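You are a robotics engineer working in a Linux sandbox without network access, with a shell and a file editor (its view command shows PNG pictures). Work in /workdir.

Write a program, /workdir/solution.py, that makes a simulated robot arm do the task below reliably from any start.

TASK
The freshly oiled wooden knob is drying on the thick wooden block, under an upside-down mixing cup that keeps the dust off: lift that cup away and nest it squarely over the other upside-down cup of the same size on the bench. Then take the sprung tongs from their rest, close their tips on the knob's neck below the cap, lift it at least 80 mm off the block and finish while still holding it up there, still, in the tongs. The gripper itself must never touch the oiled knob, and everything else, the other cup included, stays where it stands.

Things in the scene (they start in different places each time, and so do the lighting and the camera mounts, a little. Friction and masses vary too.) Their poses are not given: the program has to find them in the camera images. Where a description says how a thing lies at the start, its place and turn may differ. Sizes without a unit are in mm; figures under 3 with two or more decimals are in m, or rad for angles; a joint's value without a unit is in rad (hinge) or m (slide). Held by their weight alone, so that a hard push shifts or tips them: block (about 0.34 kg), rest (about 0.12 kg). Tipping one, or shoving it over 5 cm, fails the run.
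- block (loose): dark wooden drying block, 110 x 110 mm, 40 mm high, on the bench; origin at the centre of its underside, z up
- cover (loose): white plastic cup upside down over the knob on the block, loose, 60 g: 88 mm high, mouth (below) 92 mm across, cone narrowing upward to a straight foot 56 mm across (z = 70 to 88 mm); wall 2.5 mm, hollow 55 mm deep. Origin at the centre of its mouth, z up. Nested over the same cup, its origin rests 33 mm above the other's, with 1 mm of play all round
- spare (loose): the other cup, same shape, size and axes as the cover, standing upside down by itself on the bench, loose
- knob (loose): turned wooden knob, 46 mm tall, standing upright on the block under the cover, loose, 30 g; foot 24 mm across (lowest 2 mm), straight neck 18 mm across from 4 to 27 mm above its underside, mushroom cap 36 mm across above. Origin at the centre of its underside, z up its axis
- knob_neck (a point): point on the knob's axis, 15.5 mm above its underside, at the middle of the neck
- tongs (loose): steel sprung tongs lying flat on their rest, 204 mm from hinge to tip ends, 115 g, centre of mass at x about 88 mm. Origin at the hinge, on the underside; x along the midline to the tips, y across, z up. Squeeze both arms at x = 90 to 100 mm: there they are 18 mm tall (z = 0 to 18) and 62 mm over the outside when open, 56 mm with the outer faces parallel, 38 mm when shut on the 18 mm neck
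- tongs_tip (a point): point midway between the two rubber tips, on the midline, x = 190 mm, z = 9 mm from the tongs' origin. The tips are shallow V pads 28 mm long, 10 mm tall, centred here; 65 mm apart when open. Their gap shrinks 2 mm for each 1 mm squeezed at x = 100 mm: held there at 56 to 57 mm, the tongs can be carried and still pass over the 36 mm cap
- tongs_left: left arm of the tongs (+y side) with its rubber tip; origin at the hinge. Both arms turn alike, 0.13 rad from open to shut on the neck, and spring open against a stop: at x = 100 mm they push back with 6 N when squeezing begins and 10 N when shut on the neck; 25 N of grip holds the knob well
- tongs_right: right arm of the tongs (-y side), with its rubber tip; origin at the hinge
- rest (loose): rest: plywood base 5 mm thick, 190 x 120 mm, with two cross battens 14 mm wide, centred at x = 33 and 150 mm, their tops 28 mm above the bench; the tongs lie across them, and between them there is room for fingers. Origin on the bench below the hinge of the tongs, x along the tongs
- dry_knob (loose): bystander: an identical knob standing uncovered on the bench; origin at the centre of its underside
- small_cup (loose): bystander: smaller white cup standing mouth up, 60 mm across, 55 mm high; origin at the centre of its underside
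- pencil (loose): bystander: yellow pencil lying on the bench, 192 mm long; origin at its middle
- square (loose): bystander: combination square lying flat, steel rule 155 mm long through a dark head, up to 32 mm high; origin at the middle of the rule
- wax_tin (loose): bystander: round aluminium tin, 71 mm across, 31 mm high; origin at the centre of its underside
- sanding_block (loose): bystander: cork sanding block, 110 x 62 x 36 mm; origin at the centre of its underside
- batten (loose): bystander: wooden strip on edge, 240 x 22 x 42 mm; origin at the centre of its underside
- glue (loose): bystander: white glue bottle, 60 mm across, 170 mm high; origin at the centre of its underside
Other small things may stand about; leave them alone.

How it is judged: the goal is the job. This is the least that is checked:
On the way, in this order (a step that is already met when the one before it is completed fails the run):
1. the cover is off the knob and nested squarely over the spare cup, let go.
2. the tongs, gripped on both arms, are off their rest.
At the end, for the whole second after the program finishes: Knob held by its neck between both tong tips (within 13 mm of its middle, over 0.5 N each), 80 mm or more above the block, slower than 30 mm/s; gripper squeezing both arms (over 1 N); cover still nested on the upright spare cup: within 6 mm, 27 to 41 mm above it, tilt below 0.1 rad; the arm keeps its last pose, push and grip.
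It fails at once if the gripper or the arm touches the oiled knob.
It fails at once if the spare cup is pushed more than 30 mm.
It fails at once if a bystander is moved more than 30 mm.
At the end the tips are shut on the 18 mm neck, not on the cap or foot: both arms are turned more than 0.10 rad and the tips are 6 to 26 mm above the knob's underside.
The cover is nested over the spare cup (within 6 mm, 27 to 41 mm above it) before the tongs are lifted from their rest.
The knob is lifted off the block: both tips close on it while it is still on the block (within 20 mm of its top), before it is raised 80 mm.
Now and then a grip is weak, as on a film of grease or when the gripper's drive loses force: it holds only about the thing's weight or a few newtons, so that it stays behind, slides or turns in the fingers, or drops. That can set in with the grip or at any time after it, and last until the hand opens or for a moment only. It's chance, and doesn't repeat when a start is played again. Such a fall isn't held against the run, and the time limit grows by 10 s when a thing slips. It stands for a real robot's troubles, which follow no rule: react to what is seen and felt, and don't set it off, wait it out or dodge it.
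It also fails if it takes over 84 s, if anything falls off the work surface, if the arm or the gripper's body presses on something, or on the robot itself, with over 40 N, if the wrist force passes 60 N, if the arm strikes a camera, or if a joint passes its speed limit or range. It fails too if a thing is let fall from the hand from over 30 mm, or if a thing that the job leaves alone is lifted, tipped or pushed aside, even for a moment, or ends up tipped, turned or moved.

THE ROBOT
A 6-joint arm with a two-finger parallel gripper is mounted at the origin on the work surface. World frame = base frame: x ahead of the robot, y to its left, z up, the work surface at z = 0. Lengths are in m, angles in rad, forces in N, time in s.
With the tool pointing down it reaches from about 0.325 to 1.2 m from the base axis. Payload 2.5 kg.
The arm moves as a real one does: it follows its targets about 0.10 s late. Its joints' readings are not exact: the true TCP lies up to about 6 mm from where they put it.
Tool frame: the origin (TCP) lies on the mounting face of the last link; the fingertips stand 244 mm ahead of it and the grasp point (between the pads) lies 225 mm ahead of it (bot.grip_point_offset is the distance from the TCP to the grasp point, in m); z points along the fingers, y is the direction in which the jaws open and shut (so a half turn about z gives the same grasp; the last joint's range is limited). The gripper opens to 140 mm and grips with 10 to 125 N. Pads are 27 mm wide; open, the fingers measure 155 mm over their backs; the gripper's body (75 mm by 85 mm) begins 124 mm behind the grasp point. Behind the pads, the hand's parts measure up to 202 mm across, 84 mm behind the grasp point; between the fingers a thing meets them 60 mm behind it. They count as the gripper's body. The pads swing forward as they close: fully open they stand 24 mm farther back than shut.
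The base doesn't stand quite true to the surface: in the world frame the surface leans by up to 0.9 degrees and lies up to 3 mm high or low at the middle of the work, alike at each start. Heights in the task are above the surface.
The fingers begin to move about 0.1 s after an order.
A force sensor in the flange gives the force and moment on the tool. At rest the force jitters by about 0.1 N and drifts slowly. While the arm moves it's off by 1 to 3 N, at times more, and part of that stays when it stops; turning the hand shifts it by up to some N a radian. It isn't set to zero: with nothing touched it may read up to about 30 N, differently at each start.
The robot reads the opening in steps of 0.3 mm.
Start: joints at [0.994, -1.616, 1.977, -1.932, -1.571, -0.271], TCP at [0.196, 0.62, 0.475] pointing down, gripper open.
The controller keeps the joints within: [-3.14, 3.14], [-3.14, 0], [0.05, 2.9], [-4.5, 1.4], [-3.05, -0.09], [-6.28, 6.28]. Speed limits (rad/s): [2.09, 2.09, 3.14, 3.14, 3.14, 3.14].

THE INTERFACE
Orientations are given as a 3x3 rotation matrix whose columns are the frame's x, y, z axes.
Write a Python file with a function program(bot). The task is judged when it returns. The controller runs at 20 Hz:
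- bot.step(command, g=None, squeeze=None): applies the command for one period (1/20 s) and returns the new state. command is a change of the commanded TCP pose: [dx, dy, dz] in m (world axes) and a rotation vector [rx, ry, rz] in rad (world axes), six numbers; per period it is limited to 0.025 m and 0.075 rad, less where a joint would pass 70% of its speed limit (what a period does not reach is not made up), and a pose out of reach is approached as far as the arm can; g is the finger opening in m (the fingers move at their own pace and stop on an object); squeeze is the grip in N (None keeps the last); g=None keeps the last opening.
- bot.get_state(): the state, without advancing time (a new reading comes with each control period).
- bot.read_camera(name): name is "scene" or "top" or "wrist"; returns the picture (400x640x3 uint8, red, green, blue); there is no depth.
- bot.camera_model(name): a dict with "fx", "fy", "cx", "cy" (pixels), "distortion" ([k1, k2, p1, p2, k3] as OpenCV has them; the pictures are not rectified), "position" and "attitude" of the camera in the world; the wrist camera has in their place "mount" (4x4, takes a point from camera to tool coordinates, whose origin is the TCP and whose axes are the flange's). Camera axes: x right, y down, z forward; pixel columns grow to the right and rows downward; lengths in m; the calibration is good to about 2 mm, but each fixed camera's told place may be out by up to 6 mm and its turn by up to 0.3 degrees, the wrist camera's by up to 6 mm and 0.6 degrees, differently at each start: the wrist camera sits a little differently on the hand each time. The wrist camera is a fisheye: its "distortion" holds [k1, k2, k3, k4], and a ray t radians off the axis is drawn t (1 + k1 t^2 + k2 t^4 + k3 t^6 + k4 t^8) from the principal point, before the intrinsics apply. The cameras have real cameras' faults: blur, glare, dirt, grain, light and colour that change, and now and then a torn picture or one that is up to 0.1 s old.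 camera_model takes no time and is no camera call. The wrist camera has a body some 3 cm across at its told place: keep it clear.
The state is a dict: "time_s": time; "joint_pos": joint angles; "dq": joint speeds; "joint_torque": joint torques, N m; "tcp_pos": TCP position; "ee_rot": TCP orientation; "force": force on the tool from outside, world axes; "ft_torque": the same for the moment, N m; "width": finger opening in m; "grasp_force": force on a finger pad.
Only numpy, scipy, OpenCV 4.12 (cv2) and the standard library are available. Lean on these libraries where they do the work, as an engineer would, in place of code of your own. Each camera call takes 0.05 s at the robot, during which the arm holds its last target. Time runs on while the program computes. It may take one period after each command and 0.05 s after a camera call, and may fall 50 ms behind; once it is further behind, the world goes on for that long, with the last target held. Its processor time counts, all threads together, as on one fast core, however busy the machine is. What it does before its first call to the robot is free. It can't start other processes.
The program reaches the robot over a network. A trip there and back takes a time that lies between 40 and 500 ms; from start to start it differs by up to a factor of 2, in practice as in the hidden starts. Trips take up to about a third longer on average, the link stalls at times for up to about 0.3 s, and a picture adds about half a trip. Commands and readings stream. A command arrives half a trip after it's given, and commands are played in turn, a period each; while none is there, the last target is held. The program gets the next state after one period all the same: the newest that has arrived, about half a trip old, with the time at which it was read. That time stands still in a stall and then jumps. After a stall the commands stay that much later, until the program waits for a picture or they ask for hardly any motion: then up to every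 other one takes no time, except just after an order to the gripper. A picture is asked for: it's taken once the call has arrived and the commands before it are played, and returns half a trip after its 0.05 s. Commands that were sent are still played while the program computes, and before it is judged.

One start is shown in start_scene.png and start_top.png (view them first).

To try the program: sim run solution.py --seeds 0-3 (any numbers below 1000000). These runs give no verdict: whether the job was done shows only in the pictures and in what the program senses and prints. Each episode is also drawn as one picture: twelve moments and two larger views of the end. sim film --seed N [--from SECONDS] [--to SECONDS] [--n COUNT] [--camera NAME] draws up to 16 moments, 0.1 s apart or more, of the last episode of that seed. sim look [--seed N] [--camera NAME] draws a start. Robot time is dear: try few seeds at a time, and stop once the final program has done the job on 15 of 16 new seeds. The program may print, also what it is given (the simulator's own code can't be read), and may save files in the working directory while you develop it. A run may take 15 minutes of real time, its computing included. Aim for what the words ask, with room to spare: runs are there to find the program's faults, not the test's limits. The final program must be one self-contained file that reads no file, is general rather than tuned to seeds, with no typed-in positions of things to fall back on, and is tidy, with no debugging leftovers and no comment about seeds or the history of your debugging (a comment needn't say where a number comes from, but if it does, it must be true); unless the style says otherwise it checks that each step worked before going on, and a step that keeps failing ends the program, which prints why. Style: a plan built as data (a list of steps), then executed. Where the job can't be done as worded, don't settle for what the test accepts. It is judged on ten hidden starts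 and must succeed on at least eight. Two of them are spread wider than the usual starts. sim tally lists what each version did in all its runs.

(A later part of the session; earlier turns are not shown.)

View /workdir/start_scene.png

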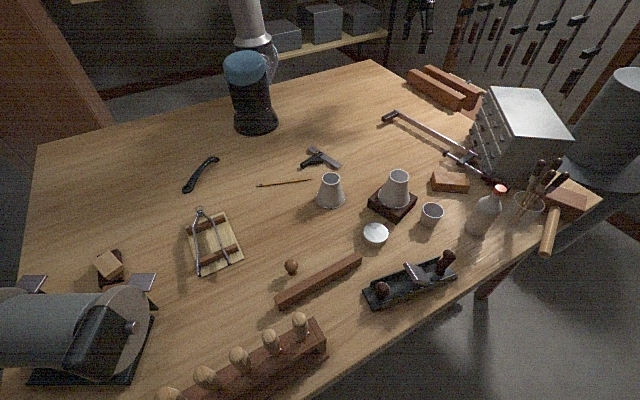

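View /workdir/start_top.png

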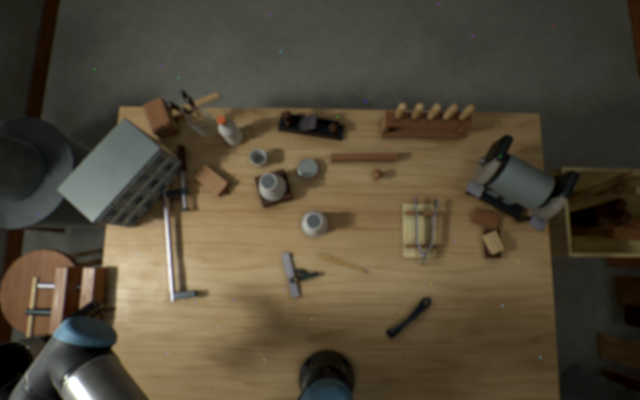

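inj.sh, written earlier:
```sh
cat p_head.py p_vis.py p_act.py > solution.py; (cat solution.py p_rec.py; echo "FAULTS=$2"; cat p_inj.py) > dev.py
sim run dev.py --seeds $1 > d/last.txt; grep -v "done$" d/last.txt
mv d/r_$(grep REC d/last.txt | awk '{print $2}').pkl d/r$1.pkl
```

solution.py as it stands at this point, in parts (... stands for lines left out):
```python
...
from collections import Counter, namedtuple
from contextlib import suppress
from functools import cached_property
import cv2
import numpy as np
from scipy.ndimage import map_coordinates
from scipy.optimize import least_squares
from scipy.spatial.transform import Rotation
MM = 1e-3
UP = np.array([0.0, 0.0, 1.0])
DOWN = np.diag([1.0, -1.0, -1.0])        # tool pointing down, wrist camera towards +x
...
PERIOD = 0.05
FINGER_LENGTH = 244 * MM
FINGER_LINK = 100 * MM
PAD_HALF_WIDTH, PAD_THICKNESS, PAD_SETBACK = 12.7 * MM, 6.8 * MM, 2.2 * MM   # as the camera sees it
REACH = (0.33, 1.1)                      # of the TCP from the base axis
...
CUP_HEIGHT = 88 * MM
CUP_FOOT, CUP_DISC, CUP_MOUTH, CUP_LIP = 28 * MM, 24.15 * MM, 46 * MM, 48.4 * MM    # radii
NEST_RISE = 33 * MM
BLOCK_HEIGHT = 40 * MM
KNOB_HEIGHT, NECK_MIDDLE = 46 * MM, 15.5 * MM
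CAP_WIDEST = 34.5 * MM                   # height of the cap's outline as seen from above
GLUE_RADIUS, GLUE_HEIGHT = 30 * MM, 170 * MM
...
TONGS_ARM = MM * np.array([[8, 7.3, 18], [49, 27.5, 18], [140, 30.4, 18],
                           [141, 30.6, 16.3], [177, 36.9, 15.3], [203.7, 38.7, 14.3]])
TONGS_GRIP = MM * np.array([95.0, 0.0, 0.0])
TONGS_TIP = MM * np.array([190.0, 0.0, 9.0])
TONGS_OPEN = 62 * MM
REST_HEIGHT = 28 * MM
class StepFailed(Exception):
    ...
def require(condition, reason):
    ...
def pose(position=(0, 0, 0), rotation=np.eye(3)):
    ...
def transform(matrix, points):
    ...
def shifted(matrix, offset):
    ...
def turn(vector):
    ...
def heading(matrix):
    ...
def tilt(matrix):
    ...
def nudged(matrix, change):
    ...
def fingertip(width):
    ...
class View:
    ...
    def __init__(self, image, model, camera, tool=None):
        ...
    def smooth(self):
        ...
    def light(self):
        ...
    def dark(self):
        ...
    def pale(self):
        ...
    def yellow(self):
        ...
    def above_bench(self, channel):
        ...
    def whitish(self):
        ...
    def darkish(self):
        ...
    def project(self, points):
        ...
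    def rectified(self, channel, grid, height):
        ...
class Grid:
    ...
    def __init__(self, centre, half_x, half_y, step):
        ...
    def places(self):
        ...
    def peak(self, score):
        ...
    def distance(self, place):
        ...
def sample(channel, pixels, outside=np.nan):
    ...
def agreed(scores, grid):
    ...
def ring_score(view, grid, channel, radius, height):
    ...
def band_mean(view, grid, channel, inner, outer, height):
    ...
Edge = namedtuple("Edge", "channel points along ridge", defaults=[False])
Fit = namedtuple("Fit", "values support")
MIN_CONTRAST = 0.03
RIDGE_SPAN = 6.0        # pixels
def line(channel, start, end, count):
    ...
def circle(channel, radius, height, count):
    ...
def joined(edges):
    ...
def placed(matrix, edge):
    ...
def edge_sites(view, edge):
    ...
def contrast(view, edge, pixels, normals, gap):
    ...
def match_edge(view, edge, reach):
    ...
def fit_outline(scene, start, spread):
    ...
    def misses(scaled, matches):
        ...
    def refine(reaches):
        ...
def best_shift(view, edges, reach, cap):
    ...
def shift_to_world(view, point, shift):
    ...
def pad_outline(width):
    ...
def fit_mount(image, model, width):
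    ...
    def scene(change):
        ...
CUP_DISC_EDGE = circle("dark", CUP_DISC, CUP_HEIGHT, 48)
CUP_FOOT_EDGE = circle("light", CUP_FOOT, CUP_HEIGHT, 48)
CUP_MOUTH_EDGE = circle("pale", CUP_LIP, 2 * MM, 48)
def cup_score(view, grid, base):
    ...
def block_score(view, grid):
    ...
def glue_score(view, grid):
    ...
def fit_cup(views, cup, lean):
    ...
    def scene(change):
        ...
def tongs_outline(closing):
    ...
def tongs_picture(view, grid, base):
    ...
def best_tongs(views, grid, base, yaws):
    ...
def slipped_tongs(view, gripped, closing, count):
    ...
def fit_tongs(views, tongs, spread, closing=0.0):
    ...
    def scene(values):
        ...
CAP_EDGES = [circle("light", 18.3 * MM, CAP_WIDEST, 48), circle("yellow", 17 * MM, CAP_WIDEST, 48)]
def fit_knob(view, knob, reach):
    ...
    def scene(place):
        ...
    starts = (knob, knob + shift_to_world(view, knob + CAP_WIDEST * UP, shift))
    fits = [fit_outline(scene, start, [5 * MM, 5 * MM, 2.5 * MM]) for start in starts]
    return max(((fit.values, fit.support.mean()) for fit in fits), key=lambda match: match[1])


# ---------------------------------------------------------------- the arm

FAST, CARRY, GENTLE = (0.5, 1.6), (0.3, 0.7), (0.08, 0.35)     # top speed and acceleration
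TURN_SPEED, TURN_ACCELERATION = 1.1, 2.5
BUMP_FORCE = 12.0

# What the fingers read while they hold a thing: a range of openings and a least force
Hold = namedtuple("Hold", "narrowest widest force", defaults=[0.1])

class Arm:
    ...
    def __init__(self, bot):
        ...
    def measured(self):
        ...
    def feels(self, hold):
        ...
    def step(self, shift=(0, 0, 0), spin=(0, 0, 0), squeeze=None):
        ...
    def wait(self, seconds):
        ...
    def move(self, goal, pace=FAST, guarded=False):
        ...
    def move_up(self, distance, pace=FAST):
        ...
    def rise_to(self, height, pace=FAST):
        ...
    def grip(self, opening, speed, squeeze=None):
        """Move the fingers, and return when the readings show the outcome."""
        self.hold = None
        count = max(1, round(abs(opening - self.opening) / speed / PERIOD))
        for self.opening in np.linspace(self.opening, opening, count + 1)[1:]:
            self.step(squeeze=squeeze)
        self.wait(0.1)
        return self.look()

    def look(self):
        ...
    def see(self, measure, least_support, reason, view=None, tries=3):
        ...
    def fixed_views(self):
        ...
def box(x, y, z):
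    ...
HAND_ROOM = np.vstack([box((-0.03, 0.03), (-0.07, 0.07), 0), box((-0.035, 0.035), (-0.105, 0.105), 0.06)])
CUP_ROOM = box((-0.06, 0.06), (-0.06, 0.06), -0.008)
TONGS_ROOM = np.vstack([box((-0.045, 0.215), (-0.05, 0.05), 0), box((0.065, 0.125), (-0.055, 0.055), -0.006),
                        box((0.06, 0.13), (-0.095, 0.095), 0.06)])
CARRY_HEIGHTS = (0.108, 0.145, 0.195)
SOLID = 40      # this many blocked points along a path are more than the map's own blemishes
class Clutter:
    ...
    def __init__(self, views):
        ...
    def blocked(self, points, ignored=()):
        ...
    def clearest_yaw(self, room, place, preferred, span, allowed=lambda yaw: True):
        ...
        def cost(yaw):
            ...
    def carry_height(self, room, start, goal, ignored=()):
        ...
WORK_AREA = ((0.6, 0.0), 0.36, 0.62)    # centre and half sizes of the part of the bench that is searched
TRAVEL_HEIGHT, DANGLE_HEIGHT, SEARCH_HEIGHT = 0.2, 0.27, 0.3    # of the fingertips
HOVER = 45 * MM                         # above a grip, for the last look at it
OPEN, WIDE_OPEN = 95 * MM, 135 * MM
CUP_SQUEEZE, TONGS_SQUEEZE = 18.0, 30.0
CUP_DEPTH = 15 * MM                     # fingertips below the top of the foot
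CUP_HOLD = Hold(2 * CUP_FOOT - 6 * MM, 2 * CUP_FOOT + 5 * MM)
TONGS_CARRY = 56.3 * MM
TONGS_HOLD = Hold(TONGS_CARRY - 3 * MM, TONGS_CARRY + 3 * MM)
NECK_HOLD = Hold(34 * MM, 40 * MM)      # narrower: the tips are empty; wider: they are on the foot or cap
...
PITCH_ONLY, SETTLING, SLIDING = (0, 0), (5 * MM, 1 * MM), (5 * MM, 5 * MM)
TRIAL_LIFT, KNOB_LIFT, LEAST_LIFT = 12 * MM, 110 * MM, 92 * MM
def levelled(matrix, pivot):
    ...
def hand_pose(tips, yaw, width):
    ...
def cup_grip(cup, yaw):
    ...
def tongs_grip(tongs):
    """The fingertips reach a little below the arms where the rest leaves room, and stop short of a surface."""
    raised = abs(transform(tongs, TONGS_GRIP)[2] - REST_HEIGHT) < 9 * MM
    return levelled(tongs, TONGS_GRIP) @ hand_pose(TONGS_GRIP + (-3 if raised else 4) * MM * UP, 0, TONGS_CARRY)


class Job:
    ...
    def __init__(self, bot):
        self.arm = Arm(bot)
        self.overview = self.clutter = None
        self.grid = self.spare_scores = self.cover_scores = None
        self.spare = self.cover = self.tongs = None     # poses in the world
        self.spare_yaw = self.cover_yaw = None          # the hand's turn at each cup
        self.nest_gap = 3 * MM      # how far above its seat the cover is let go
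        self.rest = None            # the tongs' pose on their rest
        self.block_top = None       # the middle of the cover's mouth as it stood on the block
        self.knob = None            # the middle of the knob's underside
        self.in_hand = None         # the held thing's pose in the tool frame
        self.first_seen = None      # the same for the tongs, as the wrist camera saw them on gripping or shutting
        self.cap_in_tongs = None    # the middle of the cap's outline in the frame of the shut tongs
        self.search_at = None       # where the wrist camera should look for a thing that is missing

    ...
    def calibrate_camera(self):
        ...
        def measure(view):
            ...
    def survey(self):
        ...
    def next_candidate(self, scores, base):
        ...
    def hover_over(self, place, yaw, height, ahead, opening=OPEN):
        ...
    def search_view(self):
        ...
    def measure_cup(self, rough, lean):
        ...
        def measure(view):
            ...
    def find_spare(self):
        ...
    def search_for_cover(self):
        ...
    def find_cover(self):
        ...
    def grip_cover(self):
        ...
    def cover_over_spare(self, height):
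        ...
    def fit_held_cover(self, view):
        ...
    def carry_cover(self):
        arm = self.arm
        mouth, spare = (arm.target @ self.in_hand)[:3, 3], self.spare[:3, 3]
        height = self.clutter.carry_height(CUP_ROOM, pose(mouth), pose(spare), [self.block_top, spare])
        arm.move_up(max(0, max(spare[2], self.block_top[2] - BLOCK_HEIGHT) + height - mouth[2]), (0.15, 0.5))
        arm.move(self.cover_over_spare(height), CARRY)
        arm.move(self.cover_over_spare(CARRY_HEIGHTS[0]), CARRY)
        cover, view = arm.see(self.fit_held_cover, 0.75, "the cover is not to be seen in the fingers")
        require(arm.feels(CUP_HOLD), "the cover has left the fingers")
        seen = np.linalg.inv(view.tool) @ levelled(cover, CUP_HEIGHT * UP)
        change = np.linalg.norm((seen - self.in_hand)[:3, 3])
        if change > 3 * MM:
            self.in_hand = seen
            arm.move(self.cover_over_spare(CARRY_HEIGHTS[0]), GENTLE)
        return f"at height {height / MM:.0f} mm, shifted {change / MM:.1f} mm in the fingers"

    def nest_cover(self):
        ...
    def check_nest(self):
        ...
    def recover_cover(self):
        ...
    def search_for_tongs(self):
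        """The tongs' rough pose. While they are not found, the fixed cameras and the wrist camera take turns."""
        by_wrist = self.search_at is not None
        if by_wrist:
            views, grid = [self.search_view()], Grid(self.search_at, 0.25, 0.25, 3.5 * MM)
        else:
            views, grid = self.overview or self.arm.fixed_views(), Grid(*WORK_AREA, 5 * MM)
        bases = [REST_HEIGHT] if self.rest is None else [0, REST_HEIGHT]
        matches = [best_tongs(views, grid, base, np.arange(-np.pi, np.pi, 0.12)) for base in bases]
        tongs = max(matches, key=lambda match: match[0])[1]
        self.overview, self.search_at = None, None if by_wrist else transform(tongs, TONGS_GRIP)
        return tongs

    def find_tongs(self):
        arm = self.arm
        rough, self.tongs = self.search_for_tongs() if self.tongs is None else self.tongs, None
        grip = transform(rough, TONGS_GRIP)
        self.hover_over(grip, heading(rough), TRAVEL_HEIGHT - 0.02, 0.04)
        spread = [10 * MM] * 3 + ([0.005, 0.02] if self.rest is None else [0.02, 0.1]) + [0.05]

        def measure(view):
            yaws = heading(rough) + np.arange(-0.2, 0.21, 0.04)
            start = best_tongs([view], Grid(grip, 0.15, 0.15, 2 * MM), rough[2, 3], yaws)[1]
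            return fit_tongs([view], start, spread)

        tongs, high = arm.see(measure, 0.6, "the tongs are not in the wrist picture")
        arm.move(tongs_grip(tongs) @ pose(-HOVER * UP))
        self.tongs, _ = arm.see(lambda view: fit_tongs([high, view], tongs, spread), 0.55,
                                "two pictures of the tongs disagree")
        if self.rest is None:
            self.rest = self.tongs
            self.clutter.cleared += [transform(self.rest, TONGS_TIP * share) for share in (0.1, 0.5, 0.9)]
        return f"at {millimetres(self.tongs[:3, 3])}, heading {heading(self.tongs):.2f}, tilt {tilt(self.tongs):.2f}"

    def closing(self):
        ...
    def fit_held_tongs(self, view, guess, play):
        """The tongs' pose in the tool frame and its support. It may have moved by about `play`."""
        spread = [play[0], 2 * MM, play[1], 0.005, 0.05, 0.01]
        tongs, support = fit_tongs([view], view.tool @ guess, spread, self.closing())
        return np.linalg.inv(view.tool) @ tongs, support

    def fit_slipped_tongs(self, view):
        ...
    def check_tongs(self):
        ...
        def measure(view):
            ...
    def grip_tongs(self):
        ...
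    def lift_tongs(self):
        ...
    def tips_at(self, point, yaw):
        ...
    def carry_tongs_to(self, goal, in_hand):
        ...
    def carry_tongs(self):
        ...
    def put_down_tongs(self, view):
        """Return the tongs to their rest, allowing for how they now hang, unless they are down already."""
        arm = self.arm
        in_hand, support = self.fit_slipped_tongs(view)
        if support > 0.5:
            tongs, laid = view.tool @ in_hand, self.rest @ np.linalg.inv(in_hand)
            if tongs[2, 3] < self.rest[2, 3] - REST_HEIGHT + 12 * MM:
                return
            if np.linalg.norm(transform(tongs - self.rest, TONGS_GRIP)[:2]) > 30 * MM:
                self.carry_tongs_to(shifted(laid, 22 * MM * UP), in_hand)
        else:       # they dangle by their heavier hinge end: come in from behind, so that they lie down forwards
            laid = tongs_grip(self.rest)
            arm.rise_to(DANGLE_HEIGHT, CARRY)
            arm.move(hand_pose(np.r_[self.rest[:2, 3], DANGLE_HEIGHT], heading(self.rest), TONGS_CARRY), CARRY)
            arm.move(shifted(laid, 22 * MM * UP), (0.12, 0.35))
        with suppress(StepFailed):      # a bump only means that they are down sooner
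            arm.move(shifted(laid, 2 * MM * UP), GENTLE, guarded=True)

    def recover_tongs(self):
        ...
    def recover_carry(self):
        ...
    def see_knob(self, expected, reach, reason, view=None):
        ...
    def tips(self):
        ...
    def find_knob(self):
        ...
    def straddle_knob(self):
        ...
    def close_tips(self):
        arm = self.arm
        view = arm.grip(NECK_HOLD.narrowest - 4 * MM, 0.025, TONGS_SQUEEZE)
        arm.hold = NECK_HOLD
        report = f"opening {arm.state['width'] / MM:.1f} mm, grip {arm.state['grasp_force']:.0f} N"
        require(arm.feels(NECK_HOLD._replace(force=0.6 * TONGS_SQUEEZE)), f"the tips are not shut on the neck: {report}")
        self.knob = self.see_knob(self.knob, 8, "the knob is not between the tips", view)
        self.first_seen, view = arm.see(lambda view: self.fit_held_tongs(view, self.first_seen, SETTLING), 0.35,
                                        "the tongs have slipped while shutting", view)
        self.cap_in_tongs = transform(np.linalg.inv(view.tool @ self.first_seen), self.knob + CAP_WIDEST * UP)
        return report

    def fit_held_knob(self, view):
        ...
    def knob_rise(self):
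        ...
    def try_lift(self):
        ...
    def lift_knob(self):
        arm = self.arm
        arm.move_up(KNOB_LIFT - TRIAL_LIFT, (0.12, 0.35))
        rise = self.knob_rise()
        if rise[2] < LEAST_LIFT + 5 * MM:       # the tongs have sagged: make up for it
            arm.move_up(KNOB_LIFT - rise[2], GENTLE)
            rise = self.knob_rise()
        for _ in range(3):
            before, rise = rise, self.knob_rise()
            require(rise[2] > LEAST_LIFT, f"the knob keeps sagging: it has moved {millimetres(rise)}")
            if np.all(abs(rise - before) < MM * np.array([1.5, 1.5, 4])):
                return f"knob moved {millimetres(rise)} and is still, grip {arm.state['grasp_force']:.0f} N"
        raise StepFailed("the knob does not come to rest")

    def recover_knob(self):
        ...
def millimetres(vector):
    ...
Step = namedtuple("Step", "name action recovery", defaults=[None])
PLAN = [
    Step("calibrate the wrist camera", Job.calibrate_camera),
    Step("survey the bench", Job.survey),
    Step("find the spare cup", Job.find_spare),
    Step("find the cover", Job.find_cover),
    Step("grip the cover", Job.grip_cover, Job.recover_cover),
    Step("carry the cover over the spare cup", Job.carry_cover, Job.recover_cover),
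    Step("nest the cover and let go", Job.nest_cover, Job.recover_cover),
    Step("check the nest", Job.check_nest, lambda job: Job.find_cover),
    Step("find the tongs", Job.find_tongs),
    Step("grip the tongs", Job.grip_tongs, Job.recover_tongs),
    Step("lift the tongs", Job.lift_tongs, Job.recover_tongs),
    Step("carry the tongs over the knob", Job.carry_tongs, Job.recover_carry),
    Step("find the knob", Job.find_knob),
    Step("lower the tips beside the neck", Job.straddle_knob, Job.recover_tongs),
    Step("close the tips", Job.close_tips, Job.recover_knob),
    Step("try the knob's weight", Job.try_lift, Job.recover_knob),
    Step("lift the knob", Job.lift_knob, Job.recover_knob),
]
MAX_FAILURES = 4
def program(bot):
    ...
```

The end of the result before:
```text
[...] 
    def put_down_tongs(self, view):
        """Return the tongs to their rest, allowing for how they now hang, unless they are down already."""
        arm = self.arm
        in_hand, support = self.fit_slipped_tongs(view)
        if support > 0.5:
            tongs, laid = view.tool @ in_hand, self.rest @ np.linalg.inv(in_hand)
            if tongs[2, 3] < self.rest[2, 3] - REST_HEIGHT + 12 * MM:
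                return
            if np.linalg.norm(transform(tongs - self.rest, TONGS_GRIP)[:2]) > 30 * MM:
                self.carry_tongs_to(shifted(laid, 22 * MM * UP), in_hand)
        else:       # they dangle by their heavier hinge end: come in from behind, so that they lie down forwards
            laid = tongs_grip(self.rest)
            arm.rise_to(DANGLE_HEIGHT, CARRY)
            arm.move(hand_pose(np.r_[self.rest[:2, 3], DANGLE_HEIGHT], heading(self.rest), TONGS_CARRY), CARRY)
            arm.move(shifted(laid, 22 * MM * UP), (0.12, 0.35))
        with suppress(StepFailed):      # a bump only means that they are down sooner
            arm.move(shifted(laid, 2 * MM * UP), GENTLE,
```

```bash
cd /workdir; python3 - <<'E'
def rep(a,b,n=1):
    global s
    assert s.count(a)==n,(s.count(a),a); s=s.replace(a,b)
s=open('p_act.py').read()
rep("FAST, CARRY, GENTLE = (0.5, 1.6), (0.3, 0.7), (0.08, 0.35)     # top speed and acceleration","FAST, CARRY, LIFT, GENTLE = (0.5, 1.6), (0.3, 0.7), (0.13, 0.4), (0.08, 0.35)     # top speed and acceleration")
rep("(0.15, 0.5))","LIFT)"); rep("(0.12, 0.35))","LIFT)",2)
rep('''        for self.opening in np.linspace(self.opening, opening, count + 1)[1:]:
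''','''        for between in np.linspace(self.opening, opening, count + 1)[1:]:
            self.opening = between
''')
rep("REST_HEIGHT) < 9 * MM","REST_HEIGHT) < 11 * MM")
rep('''        require(arm.feels(NECK_HOLD._replace(force=0.6 * TONGS_SQUEEZE)), f"the tips are not shut on the neck: {report}")''','''        require(arm.feels(NECK_HOLD), f"the tips are not shut on the neck: {report}")
        require(arm.state["grasp_force"] > 0.6 * TONGS_SQUEEZE, f"the grip is weak: {report}")''')
rep('''        rough, self.tongs = self.search_for_tongs() if self.tongs is None else self.tongs, None
''','''        rough = self.search_for_tongs() if self.tongs is None else self.tongs
        self.tongs = None
''')
rep('''        self.overview, self.search_at = None, None if by_wrist else transform(tongs, TONGS_GRIP)
''','''        self.overview = None
        self.search_at = None if by_wrist else transform(tongs, TONGS_GRIP)
''')
rep('''        self.overview = self.clutter = None
        self.grid = self.spare_scores = self.cover_scores = None
''','''        self.overview = None        # the fixed cameras' first pictures, until the tongs have been sought in them
        self.clutter = None
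        self.grid = self.spare_scores = self.cover_scores = None    # where on the bench each cup may stand
''')
rep("The tongs' pose in the tool frame and its support. It may have moved by about `play`.","The tongs' pose in the tool frame, within about `play` of a guess, and its support.")
open('p_act.py','w').write(s)
E
bash inj.sh 23 "[('straddle_knob',1.2,.07,8)]" | tail -n +10
bash inj.sh 25 "[('straddle_knob',1.2,.07,8)]; _f=Job.fit_slipped_tongs; Job.fit_slipped_tongs=lambda s,v:(_f(s,v)[0],0)" | tail -n +10; head -2 d/last.txt
bash inj.sh 26 "[('lift_knob',.3,.05,3)]" | tail -n +10; head -2 d/last.txt
```

```text
     24.2 s  grip the tongs: tips at (95.2, 0.0, 231.6) mm in the tool frame
     25.4 s  lift the tongs: tips drifted (-0.1, -0.0, -1.1) mm
     28.9 s  carry the tongs over the knob: at height 108 mm, heading 0.37, tips drifted (-0.0, -0.2, -0.9) mm
     29.5 s  find the knob: at (529.2, 101.1, 44.1) mm
       INJECT straddle_knob 30.7833
     32.2 s  lower the tips beside the neck: FAILED, the tongs have moved in the fingers
     38.9 s  find the tongs: at (336.8, 28.3, 2.0) mm, heading 0.31, tilt 0.24
     41.4 s  grip the tongs: tips at (95.0, 0.0, 229.4) mm in the tool frame
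     42.6 s  lift the tongs: tips drifted (-0.0, -0.1, -0.7) mm
     45.0 s  carry the tongs over the knob: at height 108 mm, heading 0.37, tips drifted (0.0, -0.2, 0.0) mm
     45.6 s  find the knob: at (531.8, 102.5, 44.5) mm
     47.9 s  lower the tips beside the neck: knob (0.3, 0.3, -0.0) mm from the tips
     49.7 s  close the tips: opening 37.3 mm, grip 30 N
     50.8 s  try the knob's weight: knob moved (0.1, 0.1, 11.2) mm
     53.3 s  lift the knob: knob moved (-0.0, 0.1, 109.4) mm and is still, grip 30 N
    Done: the knob is held up in the tongs.
    REC 204ed2
seed 23 drawn, picture: /workdir/pics/film_48_23.png
1 run
     25.4 s  grip the tongs: tips at (95.2, 0.0, 231.6) mm in the tool frame
     26.6 s  lift the tongs: tips drifted (-0.0, -0.0, -0.2) mm
     30.0 s  carry the tongs over the knob: at height 108 mm, heading 0.32, tips drifted (0.0, -0.2, 0.1) mm
     30.6 s  find the knob: at (503.3, 1.9, 44.9) mm
       INJECT straddle_knob 31.8667
     33.4 s  lower the tips beside the neck: FAILED, the tongs have moved in the fingers
     40.1 s  find the tongs: at (304.7, -68.1, 3.4) mm, heading 0.29, tilt 0.20
     42.4 s  grip the tongs: tips at (95.0, 0.0, 229.4) mm in the tool frame
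     43.6 s  lift the tongs: tips drifted (-0.1, -0.6, -0.7) mm
     45.9 s  carry the tongs over the knob: at height 108 mm, heading 0.32, tips drifted (-0.1, -0.5, -1.2) mm
     46.5 s  find the knob: at (504.3, 3.8, 44.7) mm
     48.9 s  lower the tips beside the neck: knob (0.5, 0.3, -0.0) mm from the tips
     50.7 s  close the tips: opening 37.3 mm, grip 30 N
     51.8 s  try the knob's weight: knob moved (0.1, 0.0, 10.9) mm
     54.5 s  lift the knob: knob moved (-0.0, -0.1, 109.3) mm and is still, grip 30 N
    Done: the knob is held up in the tongs.
    REC 77420f
seed 25 drawn, picture: /workdir/pics/film_49_25.png
1 run
seed 25: ran (55.98 s, 2.24 s of it while the program computed)
  peaks (forces smoothed over 0.04 s; joint_speed as a share of its limit): {'wrist_N': 9.26, 'joint_speed': 0.48}
     25.3 s  grip the tongs: tips at (95.2, 0.0, 232.0) mm in the tool frame
     26.5 s  lift the tongs: tips drifted (-0.0, 0.2, -0.2) mm
     29.5 s  carry the tongs over the knob: at height 108 mm, heading 0.36, tips drifted (0.0, 0.3, 0.3) mm
     30.2 s  find the knob: at (627.2, -38.2, 47.0) mm
     32.5 s  lower the tips beside the neck: knob (0.1, 0.5, -0.0) mm from the tips
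     34.3 s  close the tips: opening 37.6 mm, grip 29 N
     35.5 s  try the knob's weight: knob moved (-0.0, 0.2, 11.1) mm
       INJECT lift_knob 35.7667
     36.6 s  lift the knob: FAILED, the grip gave way
     47.9 s  find the tongs: at (415.3, -379.9, 34.3) mm, heading 0.05, tilt 0.05
     50.3 s  grip the tongs: tips at (95.3, 0.0, 233.0) mm in the tool frame
     51.6 s  lift the tongs: tips drifted (-0.0, 0.0, -0.6) mm
     54.6 s  carry the tongs over the knob: at height 108 mm, heading 0.36, tips drifted (-0.0, 0.5, -0.1) mm
     55.2 s  find the knob: at (619.6, -44.2, 46.9) mm
     57.6 s  lower the tips beside the neck: knob (0.1, 0.3, -0.0) mm from the tips
     59.4 s  close the tips: opening 37.6 mm, grip 29 N
     60.5 s  try the knob's weight: knob moved (0.1, 0.0, 11.0) mm
     63.1 s  lift the knob: knob moved (-0.0, -0.0, 109.4) mm and is still, grip 29 N
    Done: the knob is held up in the tongs.
    REC 03bc1c
seed 26 drawn, picture: /workdir/pics/film_50_26.png
1 run
seed 26: ran (64.57 s, 2.65 s of it while the program computed)
  peaks (forces smoothed over 0.04 s; joint_speed as a share of its limit): {'wrist_N': 12.64, 'joint_speed': 0.5}
```

```bash
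cd /workdir; bash inj.sh 23 "[('straddle_knob',1.2,.07,8)]; _f=Job.fit_slipped_tongs; Job.fit_slipped_tongs=lambda s,v:(_f(s,v)[0],0)" | tail -n +13; head -2 d/last.txt; sim film --seed 23 --from 33 --to 45 --n 16 --camera wrist; cp $(ls -t pics/part_*23.png | head -1) m.png
```

View /workdir/m.png

```text
     29.5 s  find the knob: at (529.2, 101.1, 44.0) mm
       INJECT straddle_knob 30.7917
     32.2 s  lower the tips beside the neck: FAILED, the tongs have moved in the fingers
     38.8 s  find the tongs: at (338.2, 24.5, 1.8) mm, heading 0.34, tilt 0.22
     41.4 s  grip the tongs: tips at (95.0, 0.0, 229.4) mm in the tool frame
     42.6 s  lift the tongs: tips drifted (-0.0, -0.1, -0.3) mm
     45.0 s  carry the tongs over the knob: at height 108 mm, heading 0.38, tips drifted (-0.0, -0.2, -0.6) mm
     45.5 s  find the knob: at (529.6, 101.1, 43.9) mm
     47.8 s  lower the tips beside the neck: knob (0.3, 0.3, -0.0) mm from the tips
     49.5 s  close the tips: opening 37.3 mm, grip 30 N
     50.7 s  try the knob's weight: knob moved (0.0, 0.0, 11.2) mm
     53.2 s  lift the knob: knob moved (-0.0, -0.0, 109.5) mm and is still, grip 30 N
    Done: the knob is held up in the tongs.
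    REC 204ed2
seed 23 drawn, picture: /workdir/pics/film_51_23.png
1 run
seed 23: ran (54.68 s, 2.18 s of it while the program computed)
  peaks (forces smoothed over 0.04 s; joint_speed as a share of its limit): {'wrist_N': 14.02, 'joint_speed': 0.53}
picture: /workdir/pics/part_2_23.png
```

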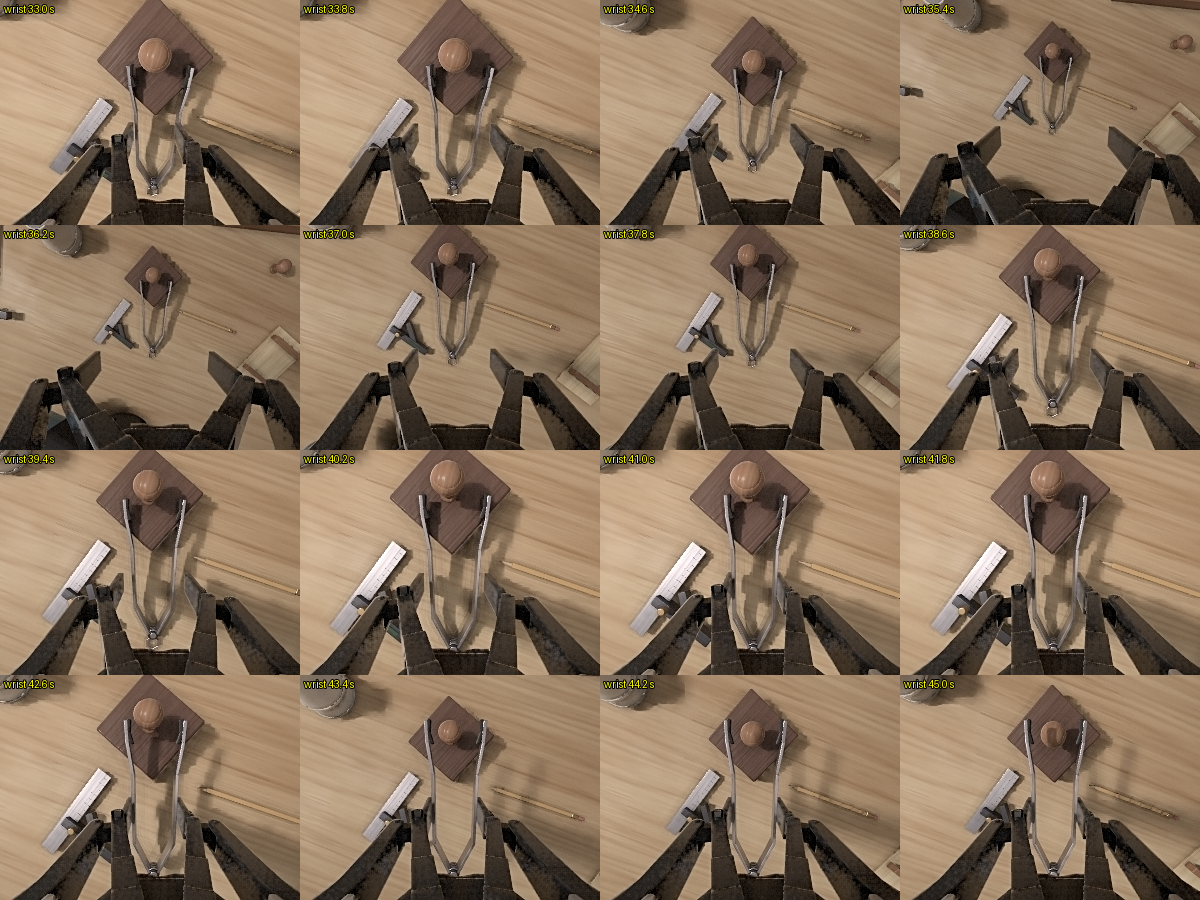

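```bash
cd /workdir; bash inj.sh 27 "[]; _f=Job.fit_slipped_tongs; Job.fit_slipped_tongs=lambda s,v:(_f(s,v)[0],0); _c=Job.check_tongs; _n=iter(range(99)); Job.check_tongs=lambda s:require(next(_n)!=2,'forced') or _c(s)" | tail -n +12; head -2 d/last.txt
```

```text
     29.4 s  carry the tongs over the knob: at height 108 mm, heading 0.20, tips drifted (-0.1, -0.3, -1.2) mm
     30.0 s  find the knob: at (549.3, 233.6, 43.7) mm
     31.5 s  lower the tips beside the neck: FAILED, forced
     46.2 s  find the tongs: at (433.1, -344.8, 32.1) mm, heading 0.05, tilt 0.04
     48.4 s  grip the tongs: tips at (95.1, 0.0, 230.9) mm in the tool frame
     49.6 s  lift the tongs: tips drifted (-0.0, -0.1, -0.0) mm
     53.9 s  carry the tongs over the knob: at height 108 mm, heading 0.20, tips drifted (-0.0, -0.3, -0.5) mm
     54.5 s  find the knob: at (549.4, 233.5, 43.5) mm
     56.7 s  lower the tips beside the neck: knob (-0.3, 0.3, -0.0) mm from the tips
     58.4 s  close the tips: opening 37.6 mm, grip 29 N
     59.5 s  try the knob's weight: knob moved (0.1, 0.2, 10.5) mm
     62.0 s  lift the knob: knob moved (0.1, 0.1, 108.5) mm and is still, grip 29 N
    Done: the knob is held up in the tongs.
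    REC 6e3e1d
seed 27 drawn, picture: /workdir/pics/film_52_27.png
1 run
seed 27: ran (63.43 s, 2.26 s of it while the program computed)
  peaks (forces smoothed over 0.04 s; joint_speed as a share of its limit): {'wrist_N': 7.33, 'joint_speed': 0.47}
```

```bash
cd /workdir; cat p_head.py p_vis.py p_act.py > solution.py; awk 'length>120{print "long "FNR}' solution.py; md5sum solution.py; sim run solution.py --seeds 1001-1008 > d/f1.txt; grep -E "ran|FAIL|Stop|Done|peaks|check the nest|close the|lift the knob|Error|Trace|drawn" d/f1.txt
```

```text
edf191b006ad951fecbba036297bedb2  solution.py
seed 1001: ran (47.17 s, 1.77 s of it while the program computed)
  peaks (forces smoothed over 0.04 s; joint_speed as a share of its limit): {'wrist_N': 8.16, 'joint_speed': 0.48}
     10.8 s  grip the cover: FAILED, the grip is weak
     25.4 s  check the nest: (0.0, 0.3, 33.8) mm from the spare cup, tilt 0.02
     41.8 s  close the tips: opening 37.6 mm, grip 29 N
     45.7 s  lift the knob: knob moved (-0.0, 0.1, 109.0) mm and is still, grip 29 N
    Done: the knob is held up in the tongs.
seed 1002: ran (43.55 s, 1.48 s of it while the program computed)
  peaks (forces smoothed over 0.04 s; joint_speed as a share of its limit): {'wrist_N': 8.47, 'joint_speed': 0.48}
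     19.8 s  check the nest: (-0.1, 0.7, 34.0) mm from the spare cup, tilt 0.02
     38.3 s  close the tips: opening 37.6 mm, grip 29 N
     42.1 s  lift the knob: knob moved (-0.7, 0.0, 112.7) mm and is still, grip 29 N
    Done: the knob is held up in the tongs.
seed 1003: ran (37.48 s, 1.48 s of it while the program computed)
  peaks (forces smoothed over 0.04 s; joint_speed as a share of its limit): {'wrist_N': 9.04, 'joint_speed': 0.55}
     16.7 s  check the nest: (-0.2, 0.2, 32.3) mm from the spare cup, tilt 0.02
     32.6 s  close the tips: opening 37.3 mm, grip 29 N
     36.1 s  lift the knob: knob moved (-0.0, 0.0, 109.1) mm and is still, grip 29 N
    Done: the knob is held up in the tongs.
seed 1004: ran (41.54 s, 1.35 s of it while the program computed)
  peaks (forces smoothed over 0.04 s; joint_speed as a share of its limit): {'wrist_N': 8.55, 'joint_speed': 0.52}
     19.9 s  check the nest: (0.5, 0.6, 33.8) mm from the spare cup, tilt 0.02
     36.3 s  close the tips: opening 37.9 mm, grip 29 N
     40.1 s  lift the knob: knob moved (-0.1, 0.0, 109.3) mm and is still, grip 29 N
    Done: the knob is held up in the tongs.
seed 1005: ran (39.02 s, 1.46 s of it while the program computed)
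  peaks (forces smoothed over 0.04 s; joint_speed as a share of its limit): {'wrist_N': 8.33, 'joint_speed': 0.47}
     16.7 s  check the nest: (-0.0, 0.2, 32.9) mm from the spare cup, tilt 0.02
     34.0 s  close the tips: opening 37.3 mm, grip 29 N
     37.6 s  lift the knob: knob moved (0.1, 0.0, 109.2) mm and is still, grip 29 N
    Done: the knob is held up in the tongs.
seed 1006: ran (40.59 s, 1.33 s of it while the program computed)
  peaks (forces smoothed over 0.04 s; joint_speed as a share of its limit): {'wrist_N': 7.73, 'joint_speed': 0.55}
     17.3 s  check the nest: (-0.3, 0.6, 32.6) mm from the spare cup, tilt 0.02
     35.5 s  close the tips: opening 37.3 mm, grip 29 N
     39.2 s  lift the knob: knob moved (0.0, 0.1, 109.4) mm and is still, grip 29 N
    Done: the knob is held up in the tongs.
seed 1007: ran (51.03 s, 1.77 s of it while the program computed)
  peaks (forces smoothed over 0.04 s; joint_speed as a share of its limit): {'wrist_N': 7.75, 'joint_speed': 0.55}
      8.9 s  find the cover: FAILED, no cup is in the wrist picture
     12.0 s  find the cover: FAILED, no cup is in the wrist picture
     15.5 s  find the cover: FAILED, no cup is in the wrist picture
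     28.7 s  check the nest: (-0.1, 1.2, 33.0) mm from the spare cup, tilt 0.02
     45.9 s  close the tips: opening 37.6 mm, grip 29 N
     49.6 s  lift the knob: knob moved (-0.5, 0.1, 111.7) mm and is still, grip 29 N
    Done: the knob is held up in the tongs.
seed 1008: ran (40.71 s, 1.57 s of it while the program computed)
  peaks (forces smoothed over 0.04 s; joint_speed as a share of its limit): {'wrist_N': 8.6, 'joint_speed': 0.52}
     17.4 s  check the nest: (-0.1, 0.7, 33.7) mm from the spare cup, tilt 0.02
     35.5 s  close the tips: opening 37.3 mm, grip 29 N
     39.3 s  lift the knob: knob moved (0.1, 0.0, 109.1) mm and is still, grip 29 N
    Done: the knob is held up in the tongs.
seed 1001 drawn, picture: /workdir/pics/film_60_1001.png
seed 1002 drawn, picture: /workdir/pics/film_60_1002.png
seed 1003 drawn, picture: /workdir/pics/film_60_1003.png
seed 1004 drawn, picture: /workdir/pics/film_60_1004.png
seed 1005 drawn, picture: /workdir/pics/film_60_1005.png
seed 1006 drawn, picture: /workdir/pics/film_60_1006.png
seed 1007 drawn, picture: /workdir/pics/film_60_1007.png
seed 1008 drawn, picture: /workdir/pics/film_60_1008.png
```

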